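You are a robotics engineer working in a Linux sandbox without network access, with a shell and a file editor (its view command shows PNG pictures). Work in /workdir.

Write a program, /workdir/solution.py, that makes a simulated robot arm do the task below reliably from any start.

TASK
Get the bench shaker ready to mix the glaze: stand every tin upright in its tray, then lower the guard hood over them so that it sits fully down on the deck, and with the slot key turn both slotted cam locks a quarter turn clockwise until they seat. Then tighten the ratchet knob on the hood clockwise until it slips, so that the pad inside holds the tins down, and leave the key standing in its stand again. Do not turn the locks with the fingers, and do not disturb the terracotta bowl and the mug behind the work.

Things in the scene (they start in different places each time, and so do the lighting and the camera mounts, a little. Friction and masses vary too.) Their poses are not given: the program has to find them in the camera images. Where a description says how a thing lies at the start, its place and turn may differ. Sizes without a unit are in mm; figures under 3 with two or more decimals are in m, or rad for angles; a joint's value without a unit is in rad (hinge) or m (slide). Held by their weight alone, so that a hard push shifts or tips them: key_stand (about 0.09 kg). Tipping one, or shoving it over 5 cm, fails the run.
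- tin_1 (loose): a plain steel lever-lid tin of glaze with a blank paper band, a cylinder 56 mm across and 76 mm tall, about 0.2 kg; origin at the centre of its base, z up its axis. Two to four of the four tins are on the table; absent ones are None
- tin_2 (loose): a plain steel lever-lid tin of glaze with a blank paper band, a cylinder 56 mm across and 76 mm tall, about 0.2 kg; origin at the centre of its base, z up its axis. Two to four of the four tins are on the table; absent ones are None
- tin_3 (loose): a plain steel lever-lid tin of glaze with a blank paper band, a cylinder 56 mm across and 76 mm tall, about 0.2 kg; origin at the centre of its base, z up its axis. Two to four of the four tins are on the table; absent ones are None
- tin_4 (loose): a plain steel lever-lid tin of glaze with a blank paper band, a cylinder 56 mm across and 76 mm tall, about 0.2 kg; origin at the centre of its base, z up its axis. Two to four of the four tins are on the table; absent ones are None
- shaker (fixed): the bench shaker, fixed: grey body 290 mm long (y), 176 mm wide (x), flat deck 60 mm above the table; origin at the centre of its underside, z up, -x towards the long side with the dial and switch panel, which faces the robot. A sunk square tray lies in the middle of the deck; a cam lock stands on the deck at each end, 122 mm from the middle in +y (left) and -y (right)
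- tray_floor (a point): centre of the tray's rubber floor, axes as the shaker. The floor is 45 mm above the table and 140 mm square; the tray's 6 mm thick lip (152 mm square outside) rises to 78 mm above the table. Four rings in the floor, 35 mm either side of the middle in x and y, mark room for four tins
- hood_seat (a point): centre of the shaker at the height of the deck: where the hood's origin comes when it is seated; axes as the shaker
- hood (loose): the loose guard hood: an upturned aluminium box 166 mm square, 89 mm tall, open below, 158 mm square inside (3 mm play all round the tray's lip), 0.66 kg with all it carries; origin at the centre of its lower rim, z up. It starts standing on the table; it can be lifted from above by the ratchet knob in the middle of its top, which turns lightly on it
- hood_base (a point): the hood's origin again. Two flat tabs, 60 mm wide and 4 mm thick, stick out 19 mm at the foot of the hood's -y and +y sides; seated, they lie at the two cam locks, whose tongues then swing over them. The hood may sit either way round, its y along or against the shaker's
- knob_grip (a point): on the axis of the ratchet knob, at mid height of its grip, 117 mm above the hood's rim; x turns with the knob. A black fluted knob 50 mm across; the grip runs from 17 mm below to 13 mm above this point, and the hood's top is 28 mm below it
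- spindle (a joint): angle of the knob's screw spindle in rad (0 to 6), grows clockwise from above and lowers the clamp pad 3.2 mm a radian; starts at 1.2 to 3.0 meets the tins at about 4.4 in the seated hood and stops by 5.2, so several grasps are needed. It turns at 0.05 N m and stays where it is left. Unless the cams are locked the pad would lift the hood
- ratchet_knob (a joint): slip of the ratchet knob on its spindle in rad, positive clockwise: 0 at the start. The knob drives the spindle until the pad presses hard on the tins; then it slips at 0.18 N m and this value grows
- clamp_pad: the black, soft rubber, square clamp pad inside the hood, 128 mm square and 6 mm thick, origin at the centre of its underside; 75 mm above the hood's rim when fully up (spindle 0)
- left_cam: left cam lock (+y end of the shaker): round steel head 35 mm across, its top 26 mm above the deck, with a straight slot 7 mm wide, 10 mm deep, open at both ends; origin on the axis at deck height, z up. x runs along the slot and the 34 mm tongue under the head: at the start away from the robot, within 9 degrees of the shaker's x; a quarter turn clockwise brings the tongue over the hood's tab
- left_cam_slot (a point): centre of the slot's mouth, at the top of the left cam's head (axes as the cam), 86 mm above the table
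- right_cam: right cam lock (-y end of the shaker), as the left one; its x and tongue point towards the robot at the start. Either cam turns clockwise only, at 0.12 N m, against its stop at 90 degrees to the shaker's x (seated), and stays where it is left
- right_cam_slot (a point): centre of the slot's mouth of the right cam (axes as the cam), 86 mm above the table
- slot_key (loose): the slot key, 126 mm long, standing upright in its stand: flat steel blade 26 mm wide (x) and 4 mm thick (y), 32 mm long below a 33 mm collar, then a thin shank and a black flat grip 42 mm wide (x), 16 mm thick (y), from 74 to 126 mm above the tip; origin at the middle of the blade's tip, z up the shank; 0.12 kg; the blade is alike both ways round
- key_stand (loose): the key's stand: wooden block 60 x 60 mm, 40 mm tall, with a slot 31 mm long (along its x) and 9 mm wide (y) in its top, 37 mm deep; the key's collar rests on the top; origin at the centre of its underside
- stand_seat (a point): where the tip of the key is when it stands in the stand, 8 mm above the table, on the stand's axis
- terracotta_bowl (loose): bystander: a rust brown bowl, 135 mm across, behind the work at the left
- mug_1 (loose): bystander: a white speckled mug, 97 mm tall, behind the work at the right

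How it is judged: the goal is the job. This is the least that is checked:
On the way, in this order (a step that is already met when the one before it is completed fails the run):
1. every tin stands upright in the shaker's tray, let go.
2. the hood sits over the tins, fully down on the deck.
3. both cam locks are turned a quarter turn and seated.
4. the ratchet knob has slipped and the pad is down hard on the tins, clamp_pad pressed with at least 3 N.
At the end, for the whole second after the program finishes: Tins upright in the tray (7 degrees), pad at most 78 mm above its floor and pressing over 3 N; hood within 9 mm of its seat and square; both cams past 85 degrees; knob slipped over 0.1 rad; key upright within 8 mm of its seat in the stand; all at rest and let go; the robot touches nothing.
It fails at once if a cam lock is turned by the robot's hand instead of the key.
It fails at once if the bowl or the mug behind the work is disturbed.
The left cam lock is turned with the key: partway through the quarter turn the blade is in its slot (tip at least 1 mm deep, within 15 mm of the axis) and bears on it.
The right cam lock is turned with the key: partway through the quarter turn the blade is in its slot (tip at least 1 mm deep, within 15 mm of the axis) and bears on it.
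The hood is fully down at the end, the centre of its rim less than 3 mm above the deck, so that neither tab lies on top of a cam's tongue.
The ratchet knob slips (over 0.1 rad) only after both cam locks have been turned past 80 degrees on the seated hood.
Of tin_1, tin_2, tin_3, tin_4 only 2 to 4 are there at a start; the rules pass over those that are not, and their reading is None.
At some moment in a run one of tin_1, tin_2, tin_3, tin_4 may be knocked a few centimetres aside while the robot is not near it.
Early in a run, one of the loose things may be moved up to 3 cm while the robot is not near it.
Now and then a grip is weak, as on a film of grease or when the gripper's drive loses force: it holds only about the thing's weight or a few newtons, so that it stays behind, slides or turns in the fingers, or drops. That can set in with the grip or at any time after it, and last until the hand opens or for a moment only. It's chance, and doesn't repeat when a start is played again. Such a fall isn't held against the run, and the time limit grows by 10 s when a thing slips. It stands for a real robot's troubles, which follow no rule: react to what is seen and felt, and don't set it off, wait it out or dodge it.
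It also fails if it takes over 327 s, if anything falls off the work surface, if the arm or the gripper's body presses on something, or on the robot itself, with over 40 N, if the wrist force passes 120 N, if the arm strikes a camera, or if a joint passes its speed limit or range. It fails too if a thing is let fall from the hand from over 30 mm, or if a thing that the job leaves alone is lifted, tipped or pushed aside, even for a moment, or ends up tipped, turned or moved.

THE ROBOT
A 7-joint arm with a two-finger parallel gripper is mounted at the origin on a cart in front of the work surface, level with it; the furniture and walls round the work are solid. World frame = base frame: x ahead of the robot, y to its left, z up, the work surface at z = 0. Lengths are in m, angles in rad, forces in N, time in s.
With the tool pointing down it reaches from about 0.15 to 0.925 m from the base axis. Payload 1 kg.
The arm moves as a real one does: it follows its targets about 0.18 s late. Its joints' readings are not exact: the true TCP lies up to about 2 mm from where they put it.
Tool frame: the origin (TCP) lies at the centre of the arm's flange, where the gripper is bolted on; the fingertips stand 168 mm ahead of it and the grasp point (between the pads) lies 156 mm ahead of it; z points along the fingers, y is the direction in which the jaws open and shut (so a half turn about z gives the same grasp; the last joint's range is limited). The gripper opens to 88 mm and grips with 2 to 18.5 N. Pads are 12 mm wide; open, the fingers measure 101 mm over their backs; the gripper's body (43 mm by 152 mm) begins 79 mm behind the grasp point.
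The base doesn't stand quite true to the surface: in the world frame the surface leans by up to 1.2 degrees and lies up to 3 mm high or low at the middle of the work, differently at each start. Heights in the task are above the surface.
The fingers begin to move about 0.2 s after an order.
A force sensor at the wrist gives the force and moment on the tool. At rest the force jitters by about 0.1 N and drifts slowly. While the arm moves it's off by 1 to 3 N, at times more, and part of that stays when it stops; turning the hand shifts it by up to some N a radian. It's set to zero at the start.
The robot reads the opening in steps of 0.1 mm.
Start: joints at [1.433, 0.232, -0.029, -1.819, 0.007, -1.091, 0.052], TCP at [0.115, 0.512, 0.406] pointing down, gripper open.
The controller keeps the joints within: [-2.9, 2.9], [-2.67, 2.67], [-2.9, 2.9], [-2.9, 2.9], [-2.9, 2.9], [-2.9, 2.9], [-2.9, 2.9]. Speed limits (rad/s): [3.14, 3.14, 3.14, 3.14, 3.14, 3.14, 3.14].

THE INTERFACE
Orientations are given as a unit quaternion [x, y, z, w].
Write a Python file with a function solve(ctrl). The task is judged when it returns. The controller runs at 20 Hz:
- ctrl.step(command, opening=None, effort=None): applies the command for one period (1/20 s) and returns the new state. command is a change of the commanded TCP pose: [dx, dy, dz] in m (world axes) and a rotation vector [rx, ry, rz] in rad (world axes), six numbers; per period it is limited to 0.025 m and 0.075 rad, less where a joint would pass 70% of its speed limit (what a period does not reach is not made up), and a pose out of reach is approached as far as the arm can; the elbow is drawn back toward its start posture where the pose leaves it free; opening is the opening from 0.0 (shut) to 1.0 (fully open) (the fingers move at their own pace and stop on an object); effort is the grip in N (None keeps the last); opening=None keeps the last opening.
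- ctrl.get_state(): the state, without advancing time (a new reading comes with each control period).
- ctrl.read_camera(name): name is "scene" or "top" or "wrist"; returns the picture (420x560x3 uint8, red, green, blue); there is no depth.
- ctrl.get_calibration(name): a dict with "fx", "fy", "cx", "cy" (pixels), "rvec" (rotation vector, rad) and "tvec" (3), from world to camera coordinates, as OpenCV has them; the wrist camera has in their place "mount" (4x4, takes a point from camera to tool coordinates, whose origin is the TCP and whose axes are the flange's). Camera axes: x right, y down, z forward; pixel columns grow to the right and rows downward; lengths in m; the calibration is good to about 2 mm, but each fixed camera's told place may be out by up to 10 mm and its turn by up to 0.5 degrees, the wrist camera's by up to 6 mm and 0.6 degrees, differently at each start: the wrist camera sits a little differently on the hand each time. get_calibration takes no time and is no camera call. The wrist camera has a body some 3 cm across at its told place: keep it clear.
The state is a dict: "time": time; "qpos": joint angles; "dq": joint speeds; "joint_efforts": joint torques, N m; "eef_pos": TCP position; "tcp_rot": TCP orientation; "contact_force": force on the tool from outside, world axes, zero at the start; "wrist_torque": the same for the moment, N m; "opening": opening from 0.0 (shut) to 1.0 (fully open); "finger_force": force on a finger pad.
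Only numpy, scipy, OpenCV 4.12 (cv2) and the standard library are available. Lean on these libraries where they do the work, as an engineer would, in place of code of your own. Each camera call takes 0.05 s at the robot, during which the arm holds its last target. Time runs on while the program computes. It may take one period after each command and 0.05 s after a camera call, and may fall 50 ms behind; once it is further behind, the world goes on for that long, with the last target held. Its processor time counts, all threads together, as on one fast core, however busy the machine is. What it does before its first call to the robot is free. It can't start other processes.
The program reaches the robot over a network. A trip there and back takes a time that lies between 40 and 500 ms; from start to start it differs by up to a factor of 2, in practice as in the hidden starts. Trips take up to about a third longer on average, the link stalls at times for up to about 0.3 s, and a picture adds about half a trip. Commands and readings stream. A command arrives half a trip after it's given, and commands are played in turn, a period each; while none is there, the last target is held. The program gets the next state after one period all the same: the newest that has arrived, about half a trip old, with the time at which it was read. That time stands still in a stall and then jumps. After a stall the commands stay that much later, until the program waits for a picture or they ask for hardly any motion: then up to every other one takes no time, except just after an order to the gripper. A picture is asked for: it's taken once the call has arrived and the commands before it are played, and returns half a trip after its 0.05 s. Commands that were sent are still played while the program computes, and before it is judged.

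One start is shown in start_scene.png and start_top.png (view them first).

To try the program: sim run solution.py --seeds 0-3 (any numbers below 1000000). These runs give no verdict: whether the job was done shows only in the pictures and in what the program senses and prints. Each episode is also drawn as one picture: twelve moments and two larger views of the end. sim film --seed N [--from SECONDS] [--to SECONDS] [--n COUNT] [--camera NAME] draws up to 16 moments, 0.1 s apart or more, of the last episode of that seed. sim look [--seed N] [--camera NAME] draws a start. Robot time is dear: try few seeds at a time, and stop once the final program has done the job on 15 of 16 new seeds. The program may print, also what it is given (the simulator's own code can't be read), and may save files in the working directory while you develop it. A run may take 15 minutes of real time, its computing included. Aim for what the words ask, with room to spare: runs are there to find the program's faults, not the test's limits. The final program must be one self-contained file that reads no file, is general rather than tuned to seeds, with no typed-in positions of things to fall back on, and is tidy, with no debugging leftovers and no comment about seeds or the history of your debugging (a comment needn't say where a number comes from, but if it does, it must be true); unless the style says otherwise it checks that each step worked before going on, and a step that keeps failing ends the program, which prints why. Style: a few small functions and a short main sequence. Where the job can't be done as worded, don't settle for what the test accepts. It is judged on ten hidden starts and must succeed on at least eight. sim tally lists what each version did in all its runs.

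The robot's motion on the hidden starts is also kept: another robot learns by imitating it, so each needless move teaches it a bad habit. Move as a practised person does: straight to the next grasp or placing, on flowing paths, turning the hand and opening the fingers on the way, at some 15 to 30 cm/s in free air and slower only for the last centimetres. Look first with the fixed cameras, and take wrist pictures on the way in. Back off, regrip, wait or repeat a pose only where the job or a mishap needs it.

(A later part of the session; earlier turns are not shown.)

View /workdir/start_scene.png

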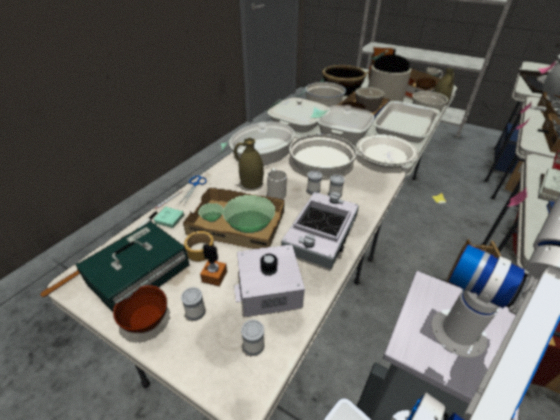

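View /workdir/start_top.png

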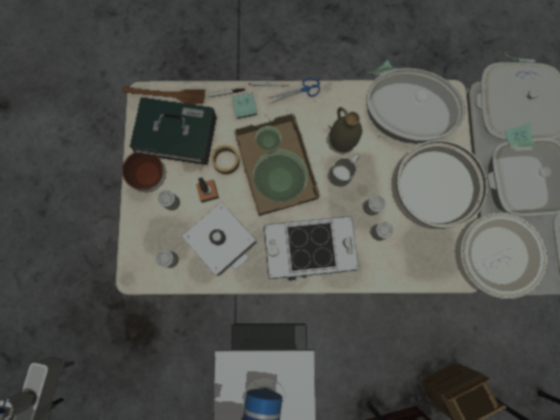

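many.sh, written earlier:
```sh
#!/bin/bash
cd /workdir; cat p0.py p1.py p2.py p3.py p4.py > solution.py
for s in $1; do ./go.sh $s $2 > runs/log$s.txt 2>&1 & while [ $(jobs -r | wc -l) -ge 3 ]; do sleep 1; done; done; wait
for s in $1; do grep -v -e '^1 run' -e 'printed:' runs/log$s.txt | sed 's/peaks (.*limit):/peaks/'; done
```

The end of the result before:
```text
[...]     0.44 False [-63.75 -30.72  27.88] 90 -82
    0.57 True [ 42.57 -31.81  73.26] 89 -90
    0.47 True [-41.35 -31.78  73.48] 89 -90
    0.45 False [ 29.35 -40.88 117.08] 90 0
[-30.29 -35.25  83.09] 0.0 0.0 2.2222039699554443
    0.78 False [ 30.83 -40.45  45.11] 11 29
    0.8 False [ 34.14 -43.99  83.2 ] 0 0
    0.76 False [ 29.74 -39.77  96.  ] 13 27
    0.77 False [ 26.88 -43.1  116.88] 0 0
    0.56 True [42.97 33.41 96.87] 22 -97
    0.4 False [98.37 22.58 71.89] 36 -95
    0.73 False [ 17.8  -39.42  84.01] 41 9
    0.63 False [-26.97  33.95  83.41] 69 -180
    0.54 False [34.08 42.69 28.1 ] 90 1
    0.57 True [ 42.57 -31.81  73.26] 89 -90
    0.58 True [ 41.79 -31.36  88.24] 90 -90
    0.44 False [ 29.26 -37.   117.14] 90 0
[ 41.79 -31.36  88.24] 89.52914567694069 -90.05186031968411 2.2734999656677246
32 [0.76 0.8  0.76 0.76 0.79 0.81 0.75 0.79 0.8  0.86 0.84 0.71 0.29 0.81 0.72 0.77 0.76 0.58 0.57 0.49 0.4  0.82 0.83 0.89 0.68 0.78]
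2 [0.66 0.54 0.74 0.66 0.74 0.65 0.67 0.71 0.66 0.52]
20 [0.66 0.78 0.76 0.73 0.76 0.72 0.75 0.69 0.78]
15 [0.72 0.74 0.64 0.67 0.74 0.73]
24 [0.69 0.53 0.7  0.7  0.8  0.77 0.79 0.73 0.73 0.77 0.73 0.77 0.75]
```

```bash
cd /workdir && wc -l p?.py && cat p0.py p1.py p2.py
```

```bash
cd /workdir && cat p3.py
```

```bash
cd /workdir && cat p4.py
```

```bash
cd /workdir && cat many.sh tail.py t11.py rep.py show.py t5.py; ls runs; sim tally
```

```text
  157 p0.py
   46 p1.py
  191 p2.py
  383 p3.py
  660 p4.py
 1437 total
"""Loads the bench shaker: tins into the tray, hood on, cams locked, knob tightened.

The fixed cameras give the rough layout. The wrist camera refines it by fitting edge
models, and its own mount is calibrated along the way on the finger pads and the shaker.
Poses are 4x4 matrices. The hand frame lies at the grasp point, with z up the fingers'
shafts, y along the jaws' travel and x towards the wrist camera.
"""
from collections import namedtuple

import cv2
import numpy as np
from scipy.spatial.transform import Rotation

MM = 0.001
DEG = np.pi / 180


class Failure(Exception):
    """The job cannot be completed."""


class Mishap(Exception):
    """A step went wrong in a way that another attempt may mend."""


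class Missing(Mishap):
    """A thing is not where it was expected."""


class Upset(Mishap):
    """A tin in the tray no longer stands where it was put."""


class Caught(Mishap):
    """A held thing did not go as meant, but is still in the hand."""


# ---------------------------------------------------------------- geometry

inv = np.linalg.inv
norm = np.linalg.norm


def frame(x=0.0, y=0.0, z=0.0, yaw=0.0):
    c, s = np.cos(yaw), np.sin(yaw)
    return np.array([[c, -s, 0, x], [s, c, 0, y], [0, 0, 1, z], [0, 0, 0, 1.0]])


def from_twist(twist):
    """Pose from a shift followed by a rotation vector."""
    pose = frame(*twist[:3])
    pose[:3, :3] = cv2.Rodrigues(np.array(twist[3:], float))[0]
    return pose


def pitch(angle):
    return from_twist([0, 0, 0, 0, angle, 0])


def to_twist(pose):
    return np.r_[pose[:3, 3], Rotation.from_matrix(pose[:3, :3]).as_rotvec()]


def adjoint(pose):
    rot = pose[:3, :3]
    return np.block([[rot, np.cross(pose[:3, 3], rot.T).T], [np.zeros((3, 3)), rot]])


def apply(pose, points):
    return points @ pose[:3, :3].T + pose[:3, 3]


def yaw_of(pose):
    return np.arctan2(pose[1, 0] - pose[0, 1], pose[0, 0] + pose[1, 1])


def wrap(angle, period=2 * np.pi):
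    return (angle + period / 2) % period - period / 2


def raised(pose, height):
    return pose @ frame(z=height)


def lean(pose):
    """Angle between a pose's z axis and the z axis of its frame."""
    return np.arccos(np.clip(pose[2, 2], -1, 1))


def turns(limit, step, axis=2, pivot=0.0):
    """Rotations up to a limit (degrees) either way, about an axis through a point on z."""
    return [frame(z=pivot) @ from_twist(np.eye(6)[3 + axis] * angle * DEG) @ frame(z=-pivot)
            for angle in np.arange(-limit, limit + step / 2, step)]


def gap(a, b):
    """Horizontal distance between two poses."""
    return norm(a[:2, 3] - b[:2, 3])


def spread(xy, z, tilt, yaw):
    """Covariance of a pose, from standard deviations in mm and degrees."""
    return np.diag(np.r_[np.array([xy, xy, z]) * MM, np.array([tilt, tilt, yaw]) * DEG] ** 2)


# ---------------------------------------------------------------- shapes (sizes in mm)

# An edge sample is a row: point, tangent, kind. Outlines run anticlockwise from above.
ANY, DARK_INSIDE, LIGHT_INSIDE, LIGHT_LINE = 0, 1, -1, 2
Shape = namedtuple("Shape", "edges hulls boxes")


def outline(corners, kind=ANY, pitch=4.0, closed=False):
    corners = np.array(corners, float)
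    sides = np.diff(np.vstack([corners, corners[:1]]) if closed else corners, axis=0)
    lengths = norm(sides, axis=1)
    ends = np.cumsum(lengths)
    count = max(2, round(ends[-1] / pitch))
    along = (np.arange(count) + 0.5) * ends[-1] / count
    side = np.searchsorted(ends, along)
    tangents = sides[side] / lengths[side, None]
    points = corners[side] + tangents * (along - (ends - lengths)[side])[:, None]
    return np.c_[points * MM, tangents, np.full(count, kind)]


def rectangle(half_x, half_y, z, kind=ANY, pitch=4.0):
    corners = [(half_x * i, half_y * j, z) for i, j in ((1, 1), (-1, 1), (-1, -1), (1, -1))]
    return outline(corners, kind, pitch, closed=True)


def circle(radius, z, kind=ANY, count=32, at=(0, 0)):
    a = (np.arange(count) + 0.5) * 2 * np.pi / count
    c, s, one = np.cos(a), np.sin(a), np.ones(count)
    points = np.c_[at[0] + radius * c, at[1] + radius * s, z * one] * MM
    return np.c_[points, -s, c, 0 * one, kind * one]


def box(half_x, half_y, low, high, at=(0, 0)):
    return np.array([[at[0] - half_x, at[1] - half_y, low],
                     [at[0] + half_x, at[1] + half_y, high]]) * MM


def drum(radius, low, high, kind=ANY):
    return np.vstack([circle(radius, z)[:, :3] for z in (low, high)]), kind


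def block(half_x, half_y, low, high, kind=ANY):
    return np.array([(*at, z) for at in corners(half_x, half_y) for z in (low, high)]) * MM, kind


def corners(x, y):
    return [(x, y), (-x, -y), (x, -y), (-x, y)]


def shape(edges=(), hulls=(), boxes=()):
    """Edges to look for, convex parts whose silhouettes count too, and boxes that hide edges."""
    return Shape(np.vstack([np.zeros((0, 7)), *edges]), list(hulls), list(boxes))


SPOTS = corners(35, 35)
LIP = ([box(76, 3, 45, 77.5, (0, y)) for y in (-73.3, 73.3)]
       + [box(3, 76, 45, 77.5, (x, 0)) for x in (-73.3, 73.3)])
SHAKER_FAR = shape([rectangle(70, 70, z, DARK_INSIDE, 12) for z in (45, 78)]
                   + [rectangle(87, 144, 59, ANY, 14)], boxes=LIP)
SHAKER = shape([circle(29.3, 45.5, LIGHT_LINE, 40, at) for at in SPOTS]
               + [rectangle(70, 70, 45, DARK_INSIDE, 7), rectangle(84.8, 141.6, 60, LIGHT_INSIDE, 9)]
               + [circle(4.2, 61, DARK_INSIDE, 8, at) for at in corners(76.2, 137.5)],
               boxes=LIP + [box(18, 18, 60, 86, (0, y)) for y in (-122, 122)])
CAMS = {"left": frame(y=0.122, z=0.060), "right": frame(y=-0.122, z=0.060, yaw=np.pi)}
CAM = shape([outline([(-15, y, 26), (15, y, 26)], pitch=2) for y in (-3.5, 3.5)]
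            + [outline([(18, -8, 9), (34, -8, 9), (34, 8, 9), (18, 8, 9)], pitch=2)],
            boxes=[box(16, 12, 0, 25), box(12, 16, 0, 25)])
TABS = [outline([(30 * s, 83 * s, 4), (30 * s, 102 * s, 4), (-30 * s, 102 * s, 4), (-30 * s, 83 * s, 4)])
        for s in (1, -1)]
HOOD_BULK = [box(82, 82, 0, 88), box(17, 17, 88, 128)]
HOOD_FAR = shape([rectangle(82.5, 82.5, 89, pitch=8), circle(13, 130, LIGHT_INSIDE, 12), *TABS],
                 [drum(24, 100, 130, DARK_INSIDE)], HOOD_BULK)
HOOD = shape([rectangle(82.5, 82.5, 89), circle(12.8, 130.5, LIGHT_INSIDE, 24), *TABS]
             + [circle(4.2, 90, DARK_INSIDE, 12, at) for at in corners(68, 68)], boxes=HOOD_BULK)
KNOB = shape([circle(13, 130, LIGHT_INSIDE, 16)], [drum(24, 100, 130, DARK_INSIDE)])
HOOD_SOLID = shape(boxes=[box(85, 85, 0, 90), box(32, 104, 0, 5), box(26, 26, 90, 131)])
TIN_FAR = shape([circle(28, 76, count=40)], [drum(28, 0, 76)])
TIN = shape([TIN_FAR.edges, circle(23.6, 76, count=16), circle(28, 16.5), circle(28, 60.3, count=40)],
            TIN_FAR.hulls, [box(19.5, 19.5, 0, 74), box(25, 12, 0, 74), box(12, 25, 0, 74)])
TIN_SOLID = shape(boxes=[box(30, 22, 0, 77), box(22, 30, 0, 77)])
KEY_GRIP = (np.vstack([block(*size)[0] for size in ((15, 6, 77, 126), (21, 6, 80, 122), (16.5, 8, 80, 122))]),
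            DARK_INSIDE)
KEY = shape([circle(16.5, 34.5)], [KEY_GRIP], [box(19, 6.5, 81, 122)])
STAND = shape([rectangle(30, 30, 40, pitch=3)], [block(30, 30, 0, 40)], [box(29, 29, 0, 39)])
STAND_WITH_KEY = shape([STAND.edges], STAND.hulls + [(KEY_GRIP[0] + [0, 0, 0.008], DARK_INSIDE)],
                       STAND.boxes + [box(19, 6.5, 89, 130)])
KEY_SOLID = shape(boxes=[box(22, 9, 73, 127), box(17, 17, 31, 37), box(14, 3, 0, 32)])
MUG = shape([circle(40, 97)], [drum(40, 0, 97)])
PADS = shape(hulls=[(np.array([(x, s * y, z) for x in (-6, 6) for y in (44.3, 46.3) for z in (-10.5, 37.5)])
                     * MM, DARK_INSIDE) for s in (1, -1)])


def gripper_solid(width):
    """The fingers and body at an opening, in the hand frame."""
    parts = [(8, 10, -13, 40), (11, 22, 40, 68), (20, 45, 62, 80)]
    return shape(boxes=[box(24, 78, 76, 120)]
                 + [box(x, thick / 2, low, high, (0, s * (width / MM + thick - 2) / 2))
                    for x, thick, low, high in parts for s in (1, -1)])


# ---------------------------------------------------------------- pictures

Fit = namedtuple("Fit", "pose cov support")


def sample(image, uv):
    """Bilinear image values at a 2-d array of pixel positions."""
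    return cv2.remap(image, uv.astype(np.float32), None, cv2.INTER_LINEAR)


class View:
    """One picture, with the pose of the camera that took it."""

    def __init__(self, image, lens, pose, solids=()):
        self.pose, self.solids = pose, list(solids)
        self.focal = np.array([lens["fx"], lens["fy"]], np.float32)
        self.centre = np.array([lens["cx"], lens["cy"]], np.float32)
        mix = np.array([[1 / 3, 1 / 3, 1 / 3], [-0.5, -0.5, 1]], np.float32)
        grey, blue = cv2.split(cv2.transform(image.astype(np.float32), mix))
        self.grey = cv2.GaussianBlur(grey, (0, 0), 0.6)
        self.light = np.log(self.grey + 25)
        # Bare metal is bluer than the table and wood less blue, in light and shadow alike.
        self.blue = cv2.GaussianBlur(blue / (grey + 25), (0, 0), 0.9)
        self.fields = {}

    def project(self, points):
        local = apply(inv(self.pose), points)
        return local[..., :2] / np.maximum(local[..., 2:], 0.01) * self.focal + self.centre

    def unhidden(self, points, solids):
        """Which points lie in the picture, clear of the given (pose, shape) solids."""
        uv = self.project(points)
        seen = ((uv > 4) & (uv < np.array(self.grey.shape[::-1]) - 5)).all(1)
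        for pose, solid in solids:
            eye = apply(inv(pose), self.pose[:3, 3])
            rays = apply(inv(pose), points) - eye + 1e-9
            for bounds in solid.boxes:
                cuts = (bounds - eye)[:, None] / rays
                enter, leave = cuts.min(0).max(1), cuts.max(0).min(1)
                seen &= ~((enter < leave) & (enter < 0.995) & (leave > 0))
        return seen

    def visible_edges(self, thing, pose):
        edges = [thing.edges]
        for vertices, kind in thing.hulls:
            pixels = self.project(apply(pose, vertices)).astype(np.float32)
            order = cv2.convexHull(pixels, clockwise=True, returnPoints=False).ravel()
            edges.append(outline(vertices[order] / MM, kind, 3.0, closed=True))
        edges = np.vstack(edges)
        return edges[self.unhidden(apply(pose, edges[:, :3]), self.solids + [(pose, thing)])]

    def trace(self, edges, pose, shifts):
        """Pixels and outward image normals of edges, for each world shift of the pose."""
        local = inv(self.pose) @ pose
        points = apply(local, edges[:, :3]).T.astype(np.float32)
        moves = (shifts @ self.pose[:3, :3]).T.astype(np.float32)
        x, y, z = points[:, None, :] + moves[:, :, None]
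        tx, ty, tz = (local[:3, :3] @ edges[:, 3:6].T).astype(np.float32)
        x, y = x / z, y / z
        nx, ny = y * tz - ty, tx - x * tz
        length = np.hypot(nx, ny) + 1e-9
        return np.dstack([x, y]) * self.focal + self.centre, nx / length, ny / length

    def field(self, blur):
        """Per pixel: the edge direction as a doubled angle, and the brightness slope."""
        if blur not in self.fields:
            slopes = []
            for channel, gain in ((self.light, 1.0), (self.blue, 3.0)):
                smooth = cv2.GaussianBlur(channel, (0, 0), blur)
                slopes += [cv2.Sobel(smooth, -1, *d, scale=gain * blur / 8) for d in ((1, 0), (0, 1))]
            lx, ly, bx, by = slopes
            xx, yy, xy = lx * lx + bx * bx, ly * ly + by * by, lx * ly + bx * by
            power, steep = xx + yy + 0.03 ** 2, np.sqrt(lx * lx + ly * ly + 0.1 ** 2)
            self.fields[blur] = cv2.merge([(xx - yy) / power, 2 * xy / power, lx / steep, ly / steep])
        return self.fields[blur]

    def ignore(self, solids, blur):
        """Takes known things out of the searches made with this blur."""
        for pose, solid in solids:
            for bounds in solid.boxes:
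                vertices = np.stack(np.meshgrid(*bounds.T), -1).reshape(-1, 3)
                hull = cv2.convexHull(self.project(apply(pose, vertices)).astype(np.int32))
                cv2.fillConvexPoly(self.field(blur), hull, (0, 0, 0, 0))

    def evidence(self, edges, pose, shifts, blur):
        """How well the picture bears out each edge sample at each shift, 1 at best."""
        uv, nx, ny = self.trace(edges, pose, shifts)
        cos2, sin2, sx, sy = np.moveaxis(sample(self.field(blur), uv), -1, 0)
        kind = edges[:, 6].astype(np.float32)
        return np.where(abs(kind) == 1, kind * (sx * nx + sy * ny),
                        cos2 * (nx * nx - ny * ny) + 2 * sin2 * nx * ny)

    def search(self, thing, pose, reach, step, variants=(frame(),), lifts=(0.0,), blur=1.5):
        """Best (score, pose) among variants of a guess, shifted over a grid and lifted."""
        ticks = np.arange(-round(reach / step), round(reach / step) + 1) * step
        grid = np.stack(np.meshgrid(ticks, ticks, lifts), -1).reshape(-1, 3)
        shifts = grid[norm(grid[:, :2], axis=1) <= reach * 1.05] @ pose[:3, :3].T
        best = (0.0, pose)
        for variant in variants:
            turned = pose @ variant
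            edges = self.visible_edges(thing, turned)
            if len(edges) >= 10:
                edges = edges[::1 + len(edges) // 100]
                scores = np.concatenate([self.evidence(edges, turned, shifts[i:i + 2000], blur).mean(1)
                                         for i in range(0, len(shifts), 2000)])
                if scores.max() > best[0]:
                    best = (scores.max(), frame(*shifts[scores.argmax()]) @ turned)
        return best

    def snap(self, edges, pose, reach):
        """Signed pixel distance from each edge sample to the picture's edge, and if found."""
        uv, nx, ny = (a[0] for a in self.trace(edges, pose, np.zeros((1, 3))))
        normal, along = np.c_[nx, ny][:, None], np.c_[-ny, nx][:, None]
        ticks = np.arange(-reach - 1.5, reach + 1.6, 0.5)
        lines = [uv[:, None] + ticks[:, None] * normal + side * along for side in (-1.2, 0, 1.2)]
        grey, blue = (np.mean([sample(c, line) for line in lines], 0) for c in (self.grey, self.blue))
        slope, tint = grey[:, 3:-1] - grey[:, 1:-3], 250 * (blue[:, 3:-1] - blue[:, 1:-3])
        ridge = 2 * grey[:, 2:-2] - grey[:, 4:] - grey[:, :-4]
        kind, ticks = edges[:, 6:], ticks[2:-2]
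        response = np.select([kind == ANY, kind == LIGHT_LINE], [np.hypot(slope, tint), ridge],
                             kind * slope)
        before, peak, after = response[:, :-2], response[:, 1:-1], response[:, 2:]
        merit = np.where((peak >= before) & (peak > after) & (peak > 3.0),
                         np.sqrt(abs(peak)) * np.exp(-(ticks[1:-1] / reach) ** 2), 0)
        best = merit.argmax(1)
        a, b, c = (r[np.arange(len(best)), best] for r in (before, peak, after))
        offset = ticks[best + 1] + 0.25 * (c - a) / np.maximum(2 * b - a - c, 1e-6)
        found = merit.max(1) > 0
        return np.where(found, offset, 0), found, normal[:, 0]

    def fit(self, thing, prior, cov, start=None, reaches=(5, 3, 2, 2)):
        """Robust pose fit of a shape's edges, weighed against a prior pose and covariance."""
        pose, stiffness = (prior if start is None else start), inv(cov)
        edges = self.visible_edges(thing, pose)
        if len(edges) < 10:
            return Fit(prior, cov, 0.0)
        for reach in reaches:
            offset, found, normal = self.snap(edges, pose, reach)
            local = inv(self.pose) @ pose
            points, scaled = apply(local, edges[:, :3]), normal * self.focal
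            lever = np.c_[scaled, -(scaled * points[:, :2]).sum(1) / points[:, 2]] / points[:, 2:]
            lever = lever @ local[:3, :3]
            jacobian = np.c_[lever, np.cross(edges[:, :3], lever)]
            pull, miss = stiffness @ to_twist(inv(pose) @ prior), offset
            for _ in range(4):
                weight = found / (1 + (miss / (0.3 * reach)) ** 2)
                information = jacobian.T * weight @ jacobian + stiffness
                twist = np.linalg.solve(information, jacobian.T @ (weight * offset) + pull)
                miss = offset - jacobian @ twist
            pose = pose @ from_twist(twist)
        return Fit(pose, inv(information), np.mean(found & (abs(miss) < 1.0)))

    def score(self, thing, pose):
        """Mean evidence for a shape at a pose; unlike a fit's support it is near 0 on mere noise."""
        edges = self.visible_edges(thing, pose)
        return self.evidence(edges, pose, np.zeros((1, 3)), 1.0).mean() if len(edges) >= 30 else 0.0

    def plan(self, channel, z):
        """A channel's values over GRID at height z."""
        return sample(channel, self.project(np.dstack([GRID, np.full(GRID.shape[:2], z)])))

    def blobs(self, channel, z, inner, outer):
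        """Over GRID at height z: how far a disc stands out from all sides of a ring round it."""
        plan = self.plan(channel, z)
        size = 2 * round(inner / CELL) + 1
        disc = cv2.getStructuringElement(cv2.MORPH_ELLIPSE, (size, size)).astype(np.float32)
        patches = cv2.GaussianBlur(plan, (0, 0), 1.5)
        ring = [np.roll(patches, (round(outer / CELL * np.cos(a)), round(outer / CELL * np.sin(a))), (0, 1))
                for a in np.arange(12) * np.pi / 6]
        return cv2.filter2D(plan, -1, disc / disc.sum()) - np.sort(ring, 0)[-4]

    def scan(self, thing):
        """Over GRID: the evidence for a shape's plain edges standing there."""
        rows = np.dstack([GRID, np.zeros(GRID.shape[:2])])
        return np.array([self.evidence(thing.edges[::2], frame(), row, 1.0).mean(1) for row in rows])


CELL = 4 * MM
GRID = np.stack(np.meshgrid(np.arange(0.28, 0.82, CELL), np.arange(-0.58, 0.58, CELL),
                            indexing="ij"), -1)  # the part of the bench within easy reach


def peaks(scores, count, apart):
    """Level poses at the best cells of a map over GRID, some distance apart."""
    found = []
    for _ in range(count):
        found.append(GRID[np.unravel_index(scores.argmax(), scores.shape)])
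        scores = np.where(norm(GRID - found[-1], axis=2) < apart, -np.inf, scores)
    return [frame(*xy) for xy in found]
```

```text


# ---------------------------------------------------------------- the robot

PERIOD = 0.05
FAST, BRISK, SLOW, CREEP = 0.30, 0.16, 0.07, 0.04  # m/s
TURN_RATE = 1.3  # rad/s
FULL_OPENING, GRIP_FORCE = 0.088, 18.5
PICTURE_AGE = 0.076  # a picture is this much older than the state that comes with it
TOOL_TO_HAND = frame(z=0.156) @ np.diag([1.0, -1, -1, 1])


def azimuth(pose):
    return np.arctan2(pose[1, 3], pose[0, 3])


def wrist_turn(pose):
    """How far a hand pose turns the wrist anticlockwise from the middle of its range."""
    return wrap(yaw_of(pose) - azimuth(pose))


def to_coords(pose):
    """Position, tilt and yaw of the hand; straight paths in these keep the wrist in range."""
    yaw = azimuth(pose) + wrist_turn(pose)
    return np.r_[to_twist(pose @ frame(yaw=-yaw))[:5], yaw]


def from_coords(coords):
    return from_twist(np.r_[coords[:5], 0]) @ frame(yaw=coords[5])


def smooth_path(points, durations):
    """One point per period along straight legs, with rounded corners and soft ends."""
    times = np.r_[0, np.cumsum(durations)]
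    window = np.hanning(9)[1:-1]
    ticks = np.arange(2 - len(window), times[-1] / PERIOD + len(window)) * PERIOD
    return np.transpose([np.convolve(np.interp(ticks, times, column), window / window.sum(), "valid")
                         for column in np.transpose(points)])


class Robot:
    """Hand motion, gripper, force sensor and wrist camera."""

    def __init__(self, ctrl):
        self.ctrl, self.state = ctrl, ctrl.get_state()
        self.target, self.order = self.hand(), FULL_OPENING
        self.lens = ctrl.get_calibration("wrist")
        self.mount = inv(TOOL_TO_HAND) @ self.lens["mount"]

    def hand(self):
        tool = frame(*self.state["eef_pos"])
        tool[:3, :3] = Rotation.from_quat(self.state["tcp_rot"]).as_matrix()
        return tool @ TOOL_TO_HAND

    def width(self):
        return self.state["opening"] * FULL_OPENING

    def force(self):
        return np.array(self.state["contact_force"])

    def torque(self):
        """Moment that resists a clockwise turn of the hand."""
        return self.state["wrist_torque"][2]

    def step(self, pose):
        old, new = self.target @ inv(TOOL_TO_HAND), pose @ inv(TOOL_TO_HAND)
        command = np.r_[new[:3, 3] - old[:3, 3], to_twist(new @ inv(old))[3:]]
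        self.state = self.ctrl.step(command, self.order / FULL_OPENING, GRIP_FORCE)
        self.target = pose

    def follow(self, poses, stop=None):
        """Streams hand poses; False if the stop condition cut them short."""
        for pose in poses:
            self.step(pose)
            if stop and stop():
                return False
        return True

    def move(self, *legs, stop=None):
        """One flowing move through (pose, speed) legs."""
        points = np.array([to_coords(self.target)] + [to_coords(pose) for pose, _ in legs])
        durations = [max(norm(d[:3]) / speed, abs(d[5]) / TURN_RATE, norm(d[3:5]) / 0.6, 1e-3)
                     for d, (_, speed) in zip(np.diff(points, axis=0), legs)]
        return self.follow(map(from_coords, smooth_path(points, durations)), stop)

    def recoil(self):
        """Pulls the target straight back to where the hand is, to end a push at once."""
        start, end = to_coords(self.target), to_coords(self.hand())
        count = int(max(norm((end - start)[:3]) / 0.02, norm((end - start)[3:]) / 0.06)) + 1
        self.follow(map(from_coords, np.linspace(start, end, count + 1)[1:]))

    def hold(self, seconds, stop=None):
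        return self.follow([self.target] * round(seconds / PERIOD), stop)

    def settle(self, within=0.7 * MM):
        """Lets the arm catch up with its target."""
        self.hold(1.0, lambda: norm(to_twist(inv(self.target) @ self.hand()) * [1, 1, 1, .1, .1, .1]) < within)

    def grasp(self):
        """Closes the fingers and returns the width at which they stop."""
        self.order, start, history = 0.0, self.width(), [self.state]

        def stopped():
            history.append(self.state)
            earlier = [s for s in history if s["time"] < self.state["time"] - 0.09]
            return (earlier and self.width() < start - 2 * MM
                    and abs(earlier[-1]["opening"] * FULL_OPENING - self.width()) < 0.3 * MM)

        self.hold(2.5, stopped)
        return self.width()

    def lost(self, width):
        """A stop condition: the fingers have closed past the width of what they held."""
        return lambda: self.width() < width - 5 * MM

    def pushed(self, limit):
        """A stop condition: something pushes the hand up by more than it does now."""
        rest = self.force()[2]
        return lambda: self.force()[2] > rest + limit

    def release(self, width):
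        self.order, start = width, self.width()
        self.hold(2.0, lambda: self.width() > min(start + 4 * MM, width - MM))

    def photo(self, solids=()):
        """A wrist View, with the hand's pose and its doubt at the moment of exposure."""
        before, earlier = self.hand(), self.state
        image = self.ctrl.read_camera("wrist")
        self.state = self.ctrl.get_state()
        travel = to_twist(inv(before) @ self.hand())
        elapsed = 1 - PICTURE_AGE / max(self.state["time"] - earlier["time"], PICTURE_AGE)
        slowing = np.clip(norm(self.state["dq"]) / max(norm(earlier["dq"]), 1e-6), 0.05, 0.99)
        share = (1 - slowing ** elapsed) / (1 - slowing)
        hand = before @ from_twist(travel * share)
        view = View(image, self.lens, hand @ self.mount, [(hand, gripper_solid(self.width())), *solids])
        view.hand, view.doubt = hand, np.outer(travel, travel) * 0.25 ** 2
        return view

    def fixed_view(self, name):
        lens = self.ctrl.get_calibration(name)
        image = self.ctrl.read_camera(name)
        self.state = self.ctrl.get_state()
        return View(image, lens, inv(from_twist(np.r_[lens["tvec"], lens["rvec"]])))


# ---------------------------------------------------------------- the bench

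KEY_SEAT = 0.008  # the key's tip above the table, in its stand
WORK_STRIP = (GRID[..., 0] > 0.33) & (GRID[..., 0] < 0.68)  # between the bench's edge and its clutter
CLUTTER = [(0.92, 0.0), (0.55, -0.76)]  # centres of 0.6 m squares that are never put to use
CAM_ANGLES = np.arange(-11, 11.1, 0.5) * DEG


def clear_of(pose, radius):
    return norm(GRID - pose[:2, 3], axis=2) > radius


def rank(top, scene, thing, guesses, variants=(frame(),), slack=0.024):
    """(score, pose) of a shape near each guess, best first, judged in both fixed views."""
    found = [top.search(thing, guess, 0.012, 0.003, variants, blur=1.0) for guess in guesses]
    found = [(score + scene.search(thing, pose, slack, 0.003, blur=1.0)[0], pose) for score, pose in found]
    return sorted(found, key=lambda pair: -pair[0])


def best(name, ranking):
    if ranking[0][0] < 0.8:
        raise Failure(f"the fixed cameras do not show the {name}")
    return ranking[0][1]


def find_tins(top, scene, free, mug):
    """Poses of the upright tins on the free cells of GRID, bar where the (score, pose) mug fits better."""
    steel = [np.clip(view.blobs(view.blue, 0.076, 0.022, 0.040), -0.01, 0.05) * 6 for view in (top, scene)]
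    steel = steel[0] + cv2.dilate(steel[1], np.ones((9, 9)))
    guesses = peaks((top.scan(TIN_FAR) + steel) * (free & WORK_STRIP), 8, 0.035)
    found = [(score + steel[~clear_of(pose, CELL)].max(initial=0), pose)
             for score, pose in rank(top, scene, TIN_FAR, guesses)
             if score > mug[0] or gap(pose, mug[1]) > 0.06]
    tins = []
    for score, pose in sorted(found, key=lambda pair: -pair[0]):
        if score > 0.95 and all(gap(pose, other) > 0.06 for other in tins):
            tins.append(pose)
    return tins


def vent_evidence(view, hood):
    """From 1 to -1: whether the hood's side that best faces a camera bears out where its vents lie."""
    facing = [apply(inv(hood @ frame(yaw=k * np.pi / 2)), view.pose[:3, 3])[0] for k in range(4)]
    side = int(np.argmax(facing))
    y, z = np.meshgrid(np.arange(-62, 63, 4), np.arange(38, 62, 4))
    face = np.dstack([np.full(y.shape, 83), y, z]) * MM
    light = sample(view.light, view.project(apply(hood @ frame(yaw=side * np.pi / 2), face)))
    darker = min(np.median(light[y < -42]), np.median(light[y > 42])) - np.median(light[abs(y) < 26])
    return np.clip(darker / 0.03 - 1, -1, 1) * (-1) ** side


def find_hood(top, scene, free):
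    """The hood's pose; its tabs and vents tell which of its sides is which."""
    guesses = peaks(top.blobs(-top.light, 0.125, 0.025, 0.045) * free, 5, 0.06)
    hood = best("hood", rank(top, scene, HOOD_FAR, guesses, turns(45, 5)))
    seen = scene.search(HOOD_FAR, hood, 0.024, 0.002, turns(4, 2), blur=1.0)[1]
    tabs = shape(TABS, boxes=HOOD_BULK)

    def likelihood(turn):
        edges = [view.search(tabs, pose @ turn, 0.002, 0.002, blur=1.0)[0]
                 for view, pose in ((top, hood), (scene, seen))]
        return sum(edges) + 0.4 * vent_evidence(scene, seen @ turn)

    return hood @ max((frame(), frame(yaw=np.pi / 2)), key=likelihood)


def tin_centre(tin):
    return raised(tin, 0.038)


def squared(tin):
    """The same tin with its y axis level, so that it leans towards the azimuth of its yaw."""
    return frame(*tin[:3, 3], np.arctan2(tin[1, 2], tin[0, 2])) @ pitch(lean(tin))


def gripper_points(width):
    """Corners of the fingers, the body and the camera, in the hand frame."""
    half = width / MM / 2
    rings = [(6, half, -12), (6, half + 6.5, -12), (6, half, 4), (6, half + 6.5, 4), (6, half, 20),
             (6, half + 8, 20), (8, half + 11, 40), (11, half + 20, 60), (22, 25, 79), (22, 76, 79)]
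    points = [(*at, z) for x, y, z in rings for at in corners(x, y)]
    return np.array(points + [(81 + x, y - 18, 118) for x, y in corners(17, 17)]) * MM


class Bench:
    """What is known of the work. Loose things are kept in the frame of the shaker; None when held."""

    def __init__(self, robot):
        self.robot = robot
        self.cov = np.zeros((12, 12))  # of the camera mount and the shaker's pose
        self.cov[:6, :6], self.cov[6:, 6:] = spread(3, 3, 0.35, 0.35), spread(12, 4, 0.7, 2.5)
        self.cam_votes = {side: np.zeros(len(CAM_ANGLES)) for side in CAMS}
        self.loaded, self.key_left = {}, None
        self.survey(robot.fixed_view("top"), robot.fixed_view("scene"))
        self.calibrate_on_pads(robot.photo())

    def survey(self, top, scene):
        """Rough places of everything, from the fixed cameras."""
        guesses = peaks(top.blobs(-top.light, 0.05, 0.06, 0.11), 3, 0.1)
        shaker = best("shaker", rank(top, scene, SHAKER_FAR, guesses, turns(36, 3), slack=0.036))
        self.shaker = top.fit(SHAKER_FAR, shaker, spread(5, 0.1, 0.05, 3), reaches=(2, 2)).pose
        seen = scene.search(SHAKER_FAR, self.shaker, 0.04, 0.002, blur=1.0)[1]
        scene.pose = self.shaker @ inv(seen) @ scene.pose
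        free = clear_of(self.shaker, 0.15)

        hood = find_hood(top, scene, free)
        free &= clear_of(hood, 0.1)

        wood, grip = top.blobs(-top.blue, 0.04, 0.03, 0.06), top.blobs(-top.light, 0.09, 0.025, 0.06)
        guesses = peaks(np.minimum(wood, grip) * free, 4, 0.05)
        stand = best("key", rank(top, scene, STAND_WITH_KEY, guesses, turns(90, 7.5)))
        free &= clear_of(stand, 0.075)

        behind = free & (GRID[..., 0] > shaker[0, 3] + 0.1)
        bowl = peaks(top.blobs(-top.blue, 0.05, 0.06, 0.085) * (behind & (GRID[..., 1] > 0)), 1, 0.1)[0]
        right = behind & (GRID[..., 0] < 0.79) & (GRID[..., 1] < -0.12)
        mug = rank(top, scene, MUG, peaks(top.scan(MUG) * right, 6, 0.04))[0]
        tins = find_tins(top, scene, free & clear_of(bowl, 0.08), mug)

        self.shaker_from_top, local = self.shaker, inv(self.shaker)
        self.hood, self.stand, self.bowl, self.mug = (local @ pose for pose in (hood, stand, bowl, mug[1]))
        self.key, self.tins = raised(self.stand, KEY_SEAT), [local @ pose for pose in tins]

    def absorb(self, view, thing, pose, of_shaker, noise, start):
        """Kalman update of the mount and the shaker; returns the shape's pose in the view."""
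        model = np.c_[-adjoint(inv(pose) @ view.pose), np.eye(6) * of_shaker]
        expected = model @ self.cov @ model.T + noise
        fit = view.fit(thing, pose, expected, start)
        if fit.support < 0.45:
            return None
        gain = self.cov @ model.T @ inv(expected)
        change = gain @ to_twist(inv(pose) @ fit.pose)
        self.cov -= gain @ (expected - fit.cov) @ gain.T
        self.robot.mount = self.robot.mount @ from_twist(change[:6])
        self.shaker = self.shaker @ from_twist(change[6:])
        return fit.pose

    def calibrate_on_pads(self, view):
        view.solids = []
        start = view.search(PADS, view.hand, 0.008, 0.0008, lifts=np.arange(-6, 7, 2) * MM, blur=1.0)[1]
        self.absorb(view, PADS, view.hand, False, spread(0.5, 1.0, 0.3, 0.2), start)

    def tin_solids(self):
        return [(self.shaker @ tin, TIN_SOLID) for tin in [*self.loaded.values(), *self.tins]]

    def solids(self):
        """Things standing about that can hide others in a picture."""
        return self.tin_solids() + ([] if self.hood is None else [(self.shaker @ self.hood, HOOD_SOLID)])

    def see_shaker(self, view):
        """Refines the shaker's pose, the mount and the cams' angles from a wrist view."""
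        start, before, first = self.shaker, self.shaker, self.cov[6, 6] > 0.008 ** 2
        if first:
            start = view.search(SHAKER, start, 0.033, 0.003, turns(6, 2), blur=2.5)[1]
            start = view.search(SHAKER, start, 0.004, 0.001, turns(2, 1))[1]
        lever = adjoint(inv(self.shaker) @ view.hand)
        noise = lever @ (view.doubt + spread(0.25, 0.25, 0.03, 0.05)) @ lever.T
        seen = self.absorb(view, SHAKER, self.shaker, True, noise, start)
        if seen is None:
            return False
        if first:  # the fixed cameras' offset carries over to the rest, the shaker's turn does not
            back = frame(yaw=yaw_of(inv(self.shaker) @ before))
            self.tins = [back @ tin for tin in self.tins]
            for name in ("hood", "stand", "key", "bowl", "mug"):
                setattr(self, name, back @ getattr(self, name))
        for side in CAMS:
            self.cam_votes[side] += cam_evidence(view, seen @ CAMS[side])
        return True

    def cam_angle(self, side):
        """A cam's turn from its nominal start, by all the views so far."""
        return CAM_ANGLES[self.cam_votes[side].argmax()]

    def obstacles(self, clutter):
        """Rounded blocks on the table: pose in the shaker's frame, half sizes, rounding, top (mm)."""
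        rows = [(frame(), 900, 900, 0, 0), (frame(), 70, 70, 0, 45), (self.stand, 30, 30, 0, 40),
                (self.bowl, 0, 0, 70, 70), (self.mug, 0, 0, 48, 97)]
        for s in (MM, -MM):
            rows += [(frame(y=107.5 * s), 88, 37.5, 0, 60), (frame(x=79 * s), 9, 145, 0, 60),
                     (frame(y=73 * s), 76, 3, 0, 78), (frame(x=73 * s), 3, 76, 0, 78),
                     (frame(y=122 * s), 0, 0, 18, 86)]
        for tin in [*self.loaded.values(), *self.tins]:
            centre, tilt = tin_centre(squared(tin)), lean(tin)
            top = centre[2, 3] / MM + 38 * np.cos(tilt) + 28 * np.sin(tilt)
            rows.append((centre, 38 * np.sin(tilt), 0, 28, top))
        if self.key is not None:
            rows.append((raised(self.key, 0.1), 13, 0, 10, self.key[2, 3] / MM + 126))
        if self.hood is not None:
            base = self.hood[2, 3] / MM
            rows += [(self.hood, 83, 83, 0, base + 89 + 117 * np.sin(lean(self.hood))),
                     (raised(self.hood, 0.12), 0, 0, 25, base + 130)]
        if clutter:
            rows += [(inv(self.shaker) @ frame(*at), 300, 300, 0, 110) for at in CLUTTER]
        return rows

    def gaps(self, points, clutter=False):
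        """Horizontal and vertical distances from world points to each obstacle."""
        rows = np.array([[*pose[:2, 3], yaw_of(pose), *np.multiply(sizes, MM)]
                         for pose, *sizes in self.obstacles(clutter)])
        x, y, yaw, half_x, half_y, rounding, top = rows.T
        local = apply(inv(self.shaker), points)
        offset = (local[:, :1] - x + 1j * (local[:, 1:2] - y)) * np.exp(-1j * yaw)
        dx, dy = abs(offset.real) - half_x, abs(offset.imag) - half_y
        beside = np.hypot(dx.clip(0), dy.clip(0)) + np.minimum(np.maximum(dx, dy), 0) - rounding
        return beside, local[:, 2:] - top, top

    def ceiling(self, start, end, radius):
        """Height of the tallest thing within a radius of the way between two world poses."""
        beside, _, top = self.gaps(np.linspace(start[:3, 3], end[:3, 3], 60))
        return top[beside.min(0) < radius].max()

    def room(self, hands, width, clutter=False):
        """For each hand pose, the least gap to anything on the open gripper's way in."""
        points = np.vstack([gripper_points(width) + [0, 0, back] for back in (0, 0.03)])
        beside, above, _ = self.gaps(np.vstack([apply(hand, points) for hand in hands]), clutter)
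        return np.maximum(beside, above).reshape(len(hands), -1).min(1)

    def can_rest(self, tin):
        """Whether a tin at this world pose touches something without sinking into it."""
        beside, above, _ = self.gaps(apply(tin, TIN.hulls[0][0]))
        return abs(np.maximum(beside, above).min()) < 6 * MM

    def free_places(self):
        """World poses on the table with the most space round them, some way apart."""
        beside, _, top = self.gaps(np.dstack([GRID, 0 * GRID[..., 0]]).reshape(-1, 3), clutter=True)
        space = beside[:, top > 0].min(1).reshape(GRID.shape[:2])
        inland = (GRID[..., 0] > 0.39) & (GRID[..., 1] < 0.40) & WORK_STRIP
        places = [inv(self.shaker) @ place for place in peaks(np.minimum(space, 0.12) * inland, 2, 0.09)]
        return [self.shaker @ frame(*place[:2, 3]) for place in places]


def cam_evidence(view, cam):
    """Summed evidence in a view for each of CAM_ANGLES, of a cam with this unturned pose."""
    turns = Rotation.from_euler("z", CAM_ANGLES[:, None]).as_matrix()
    points, tangents = (np.einsum("kij,nj->kni", turns, CAM.edges[:, i:i + 3]).reshape(-1, 3) for i in (0, 3))
    edges = np.c_[points, tangents, np.zeros(len(points))]
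    seen = view.unhidden(apply(cam, points), view.solids + [(cam, CAM)])
    return (view.evidence(edges, cam, np.zeros((1, 3)), 0.7)[0] * seen).reshape(len(turns), -1).sum(1)
```

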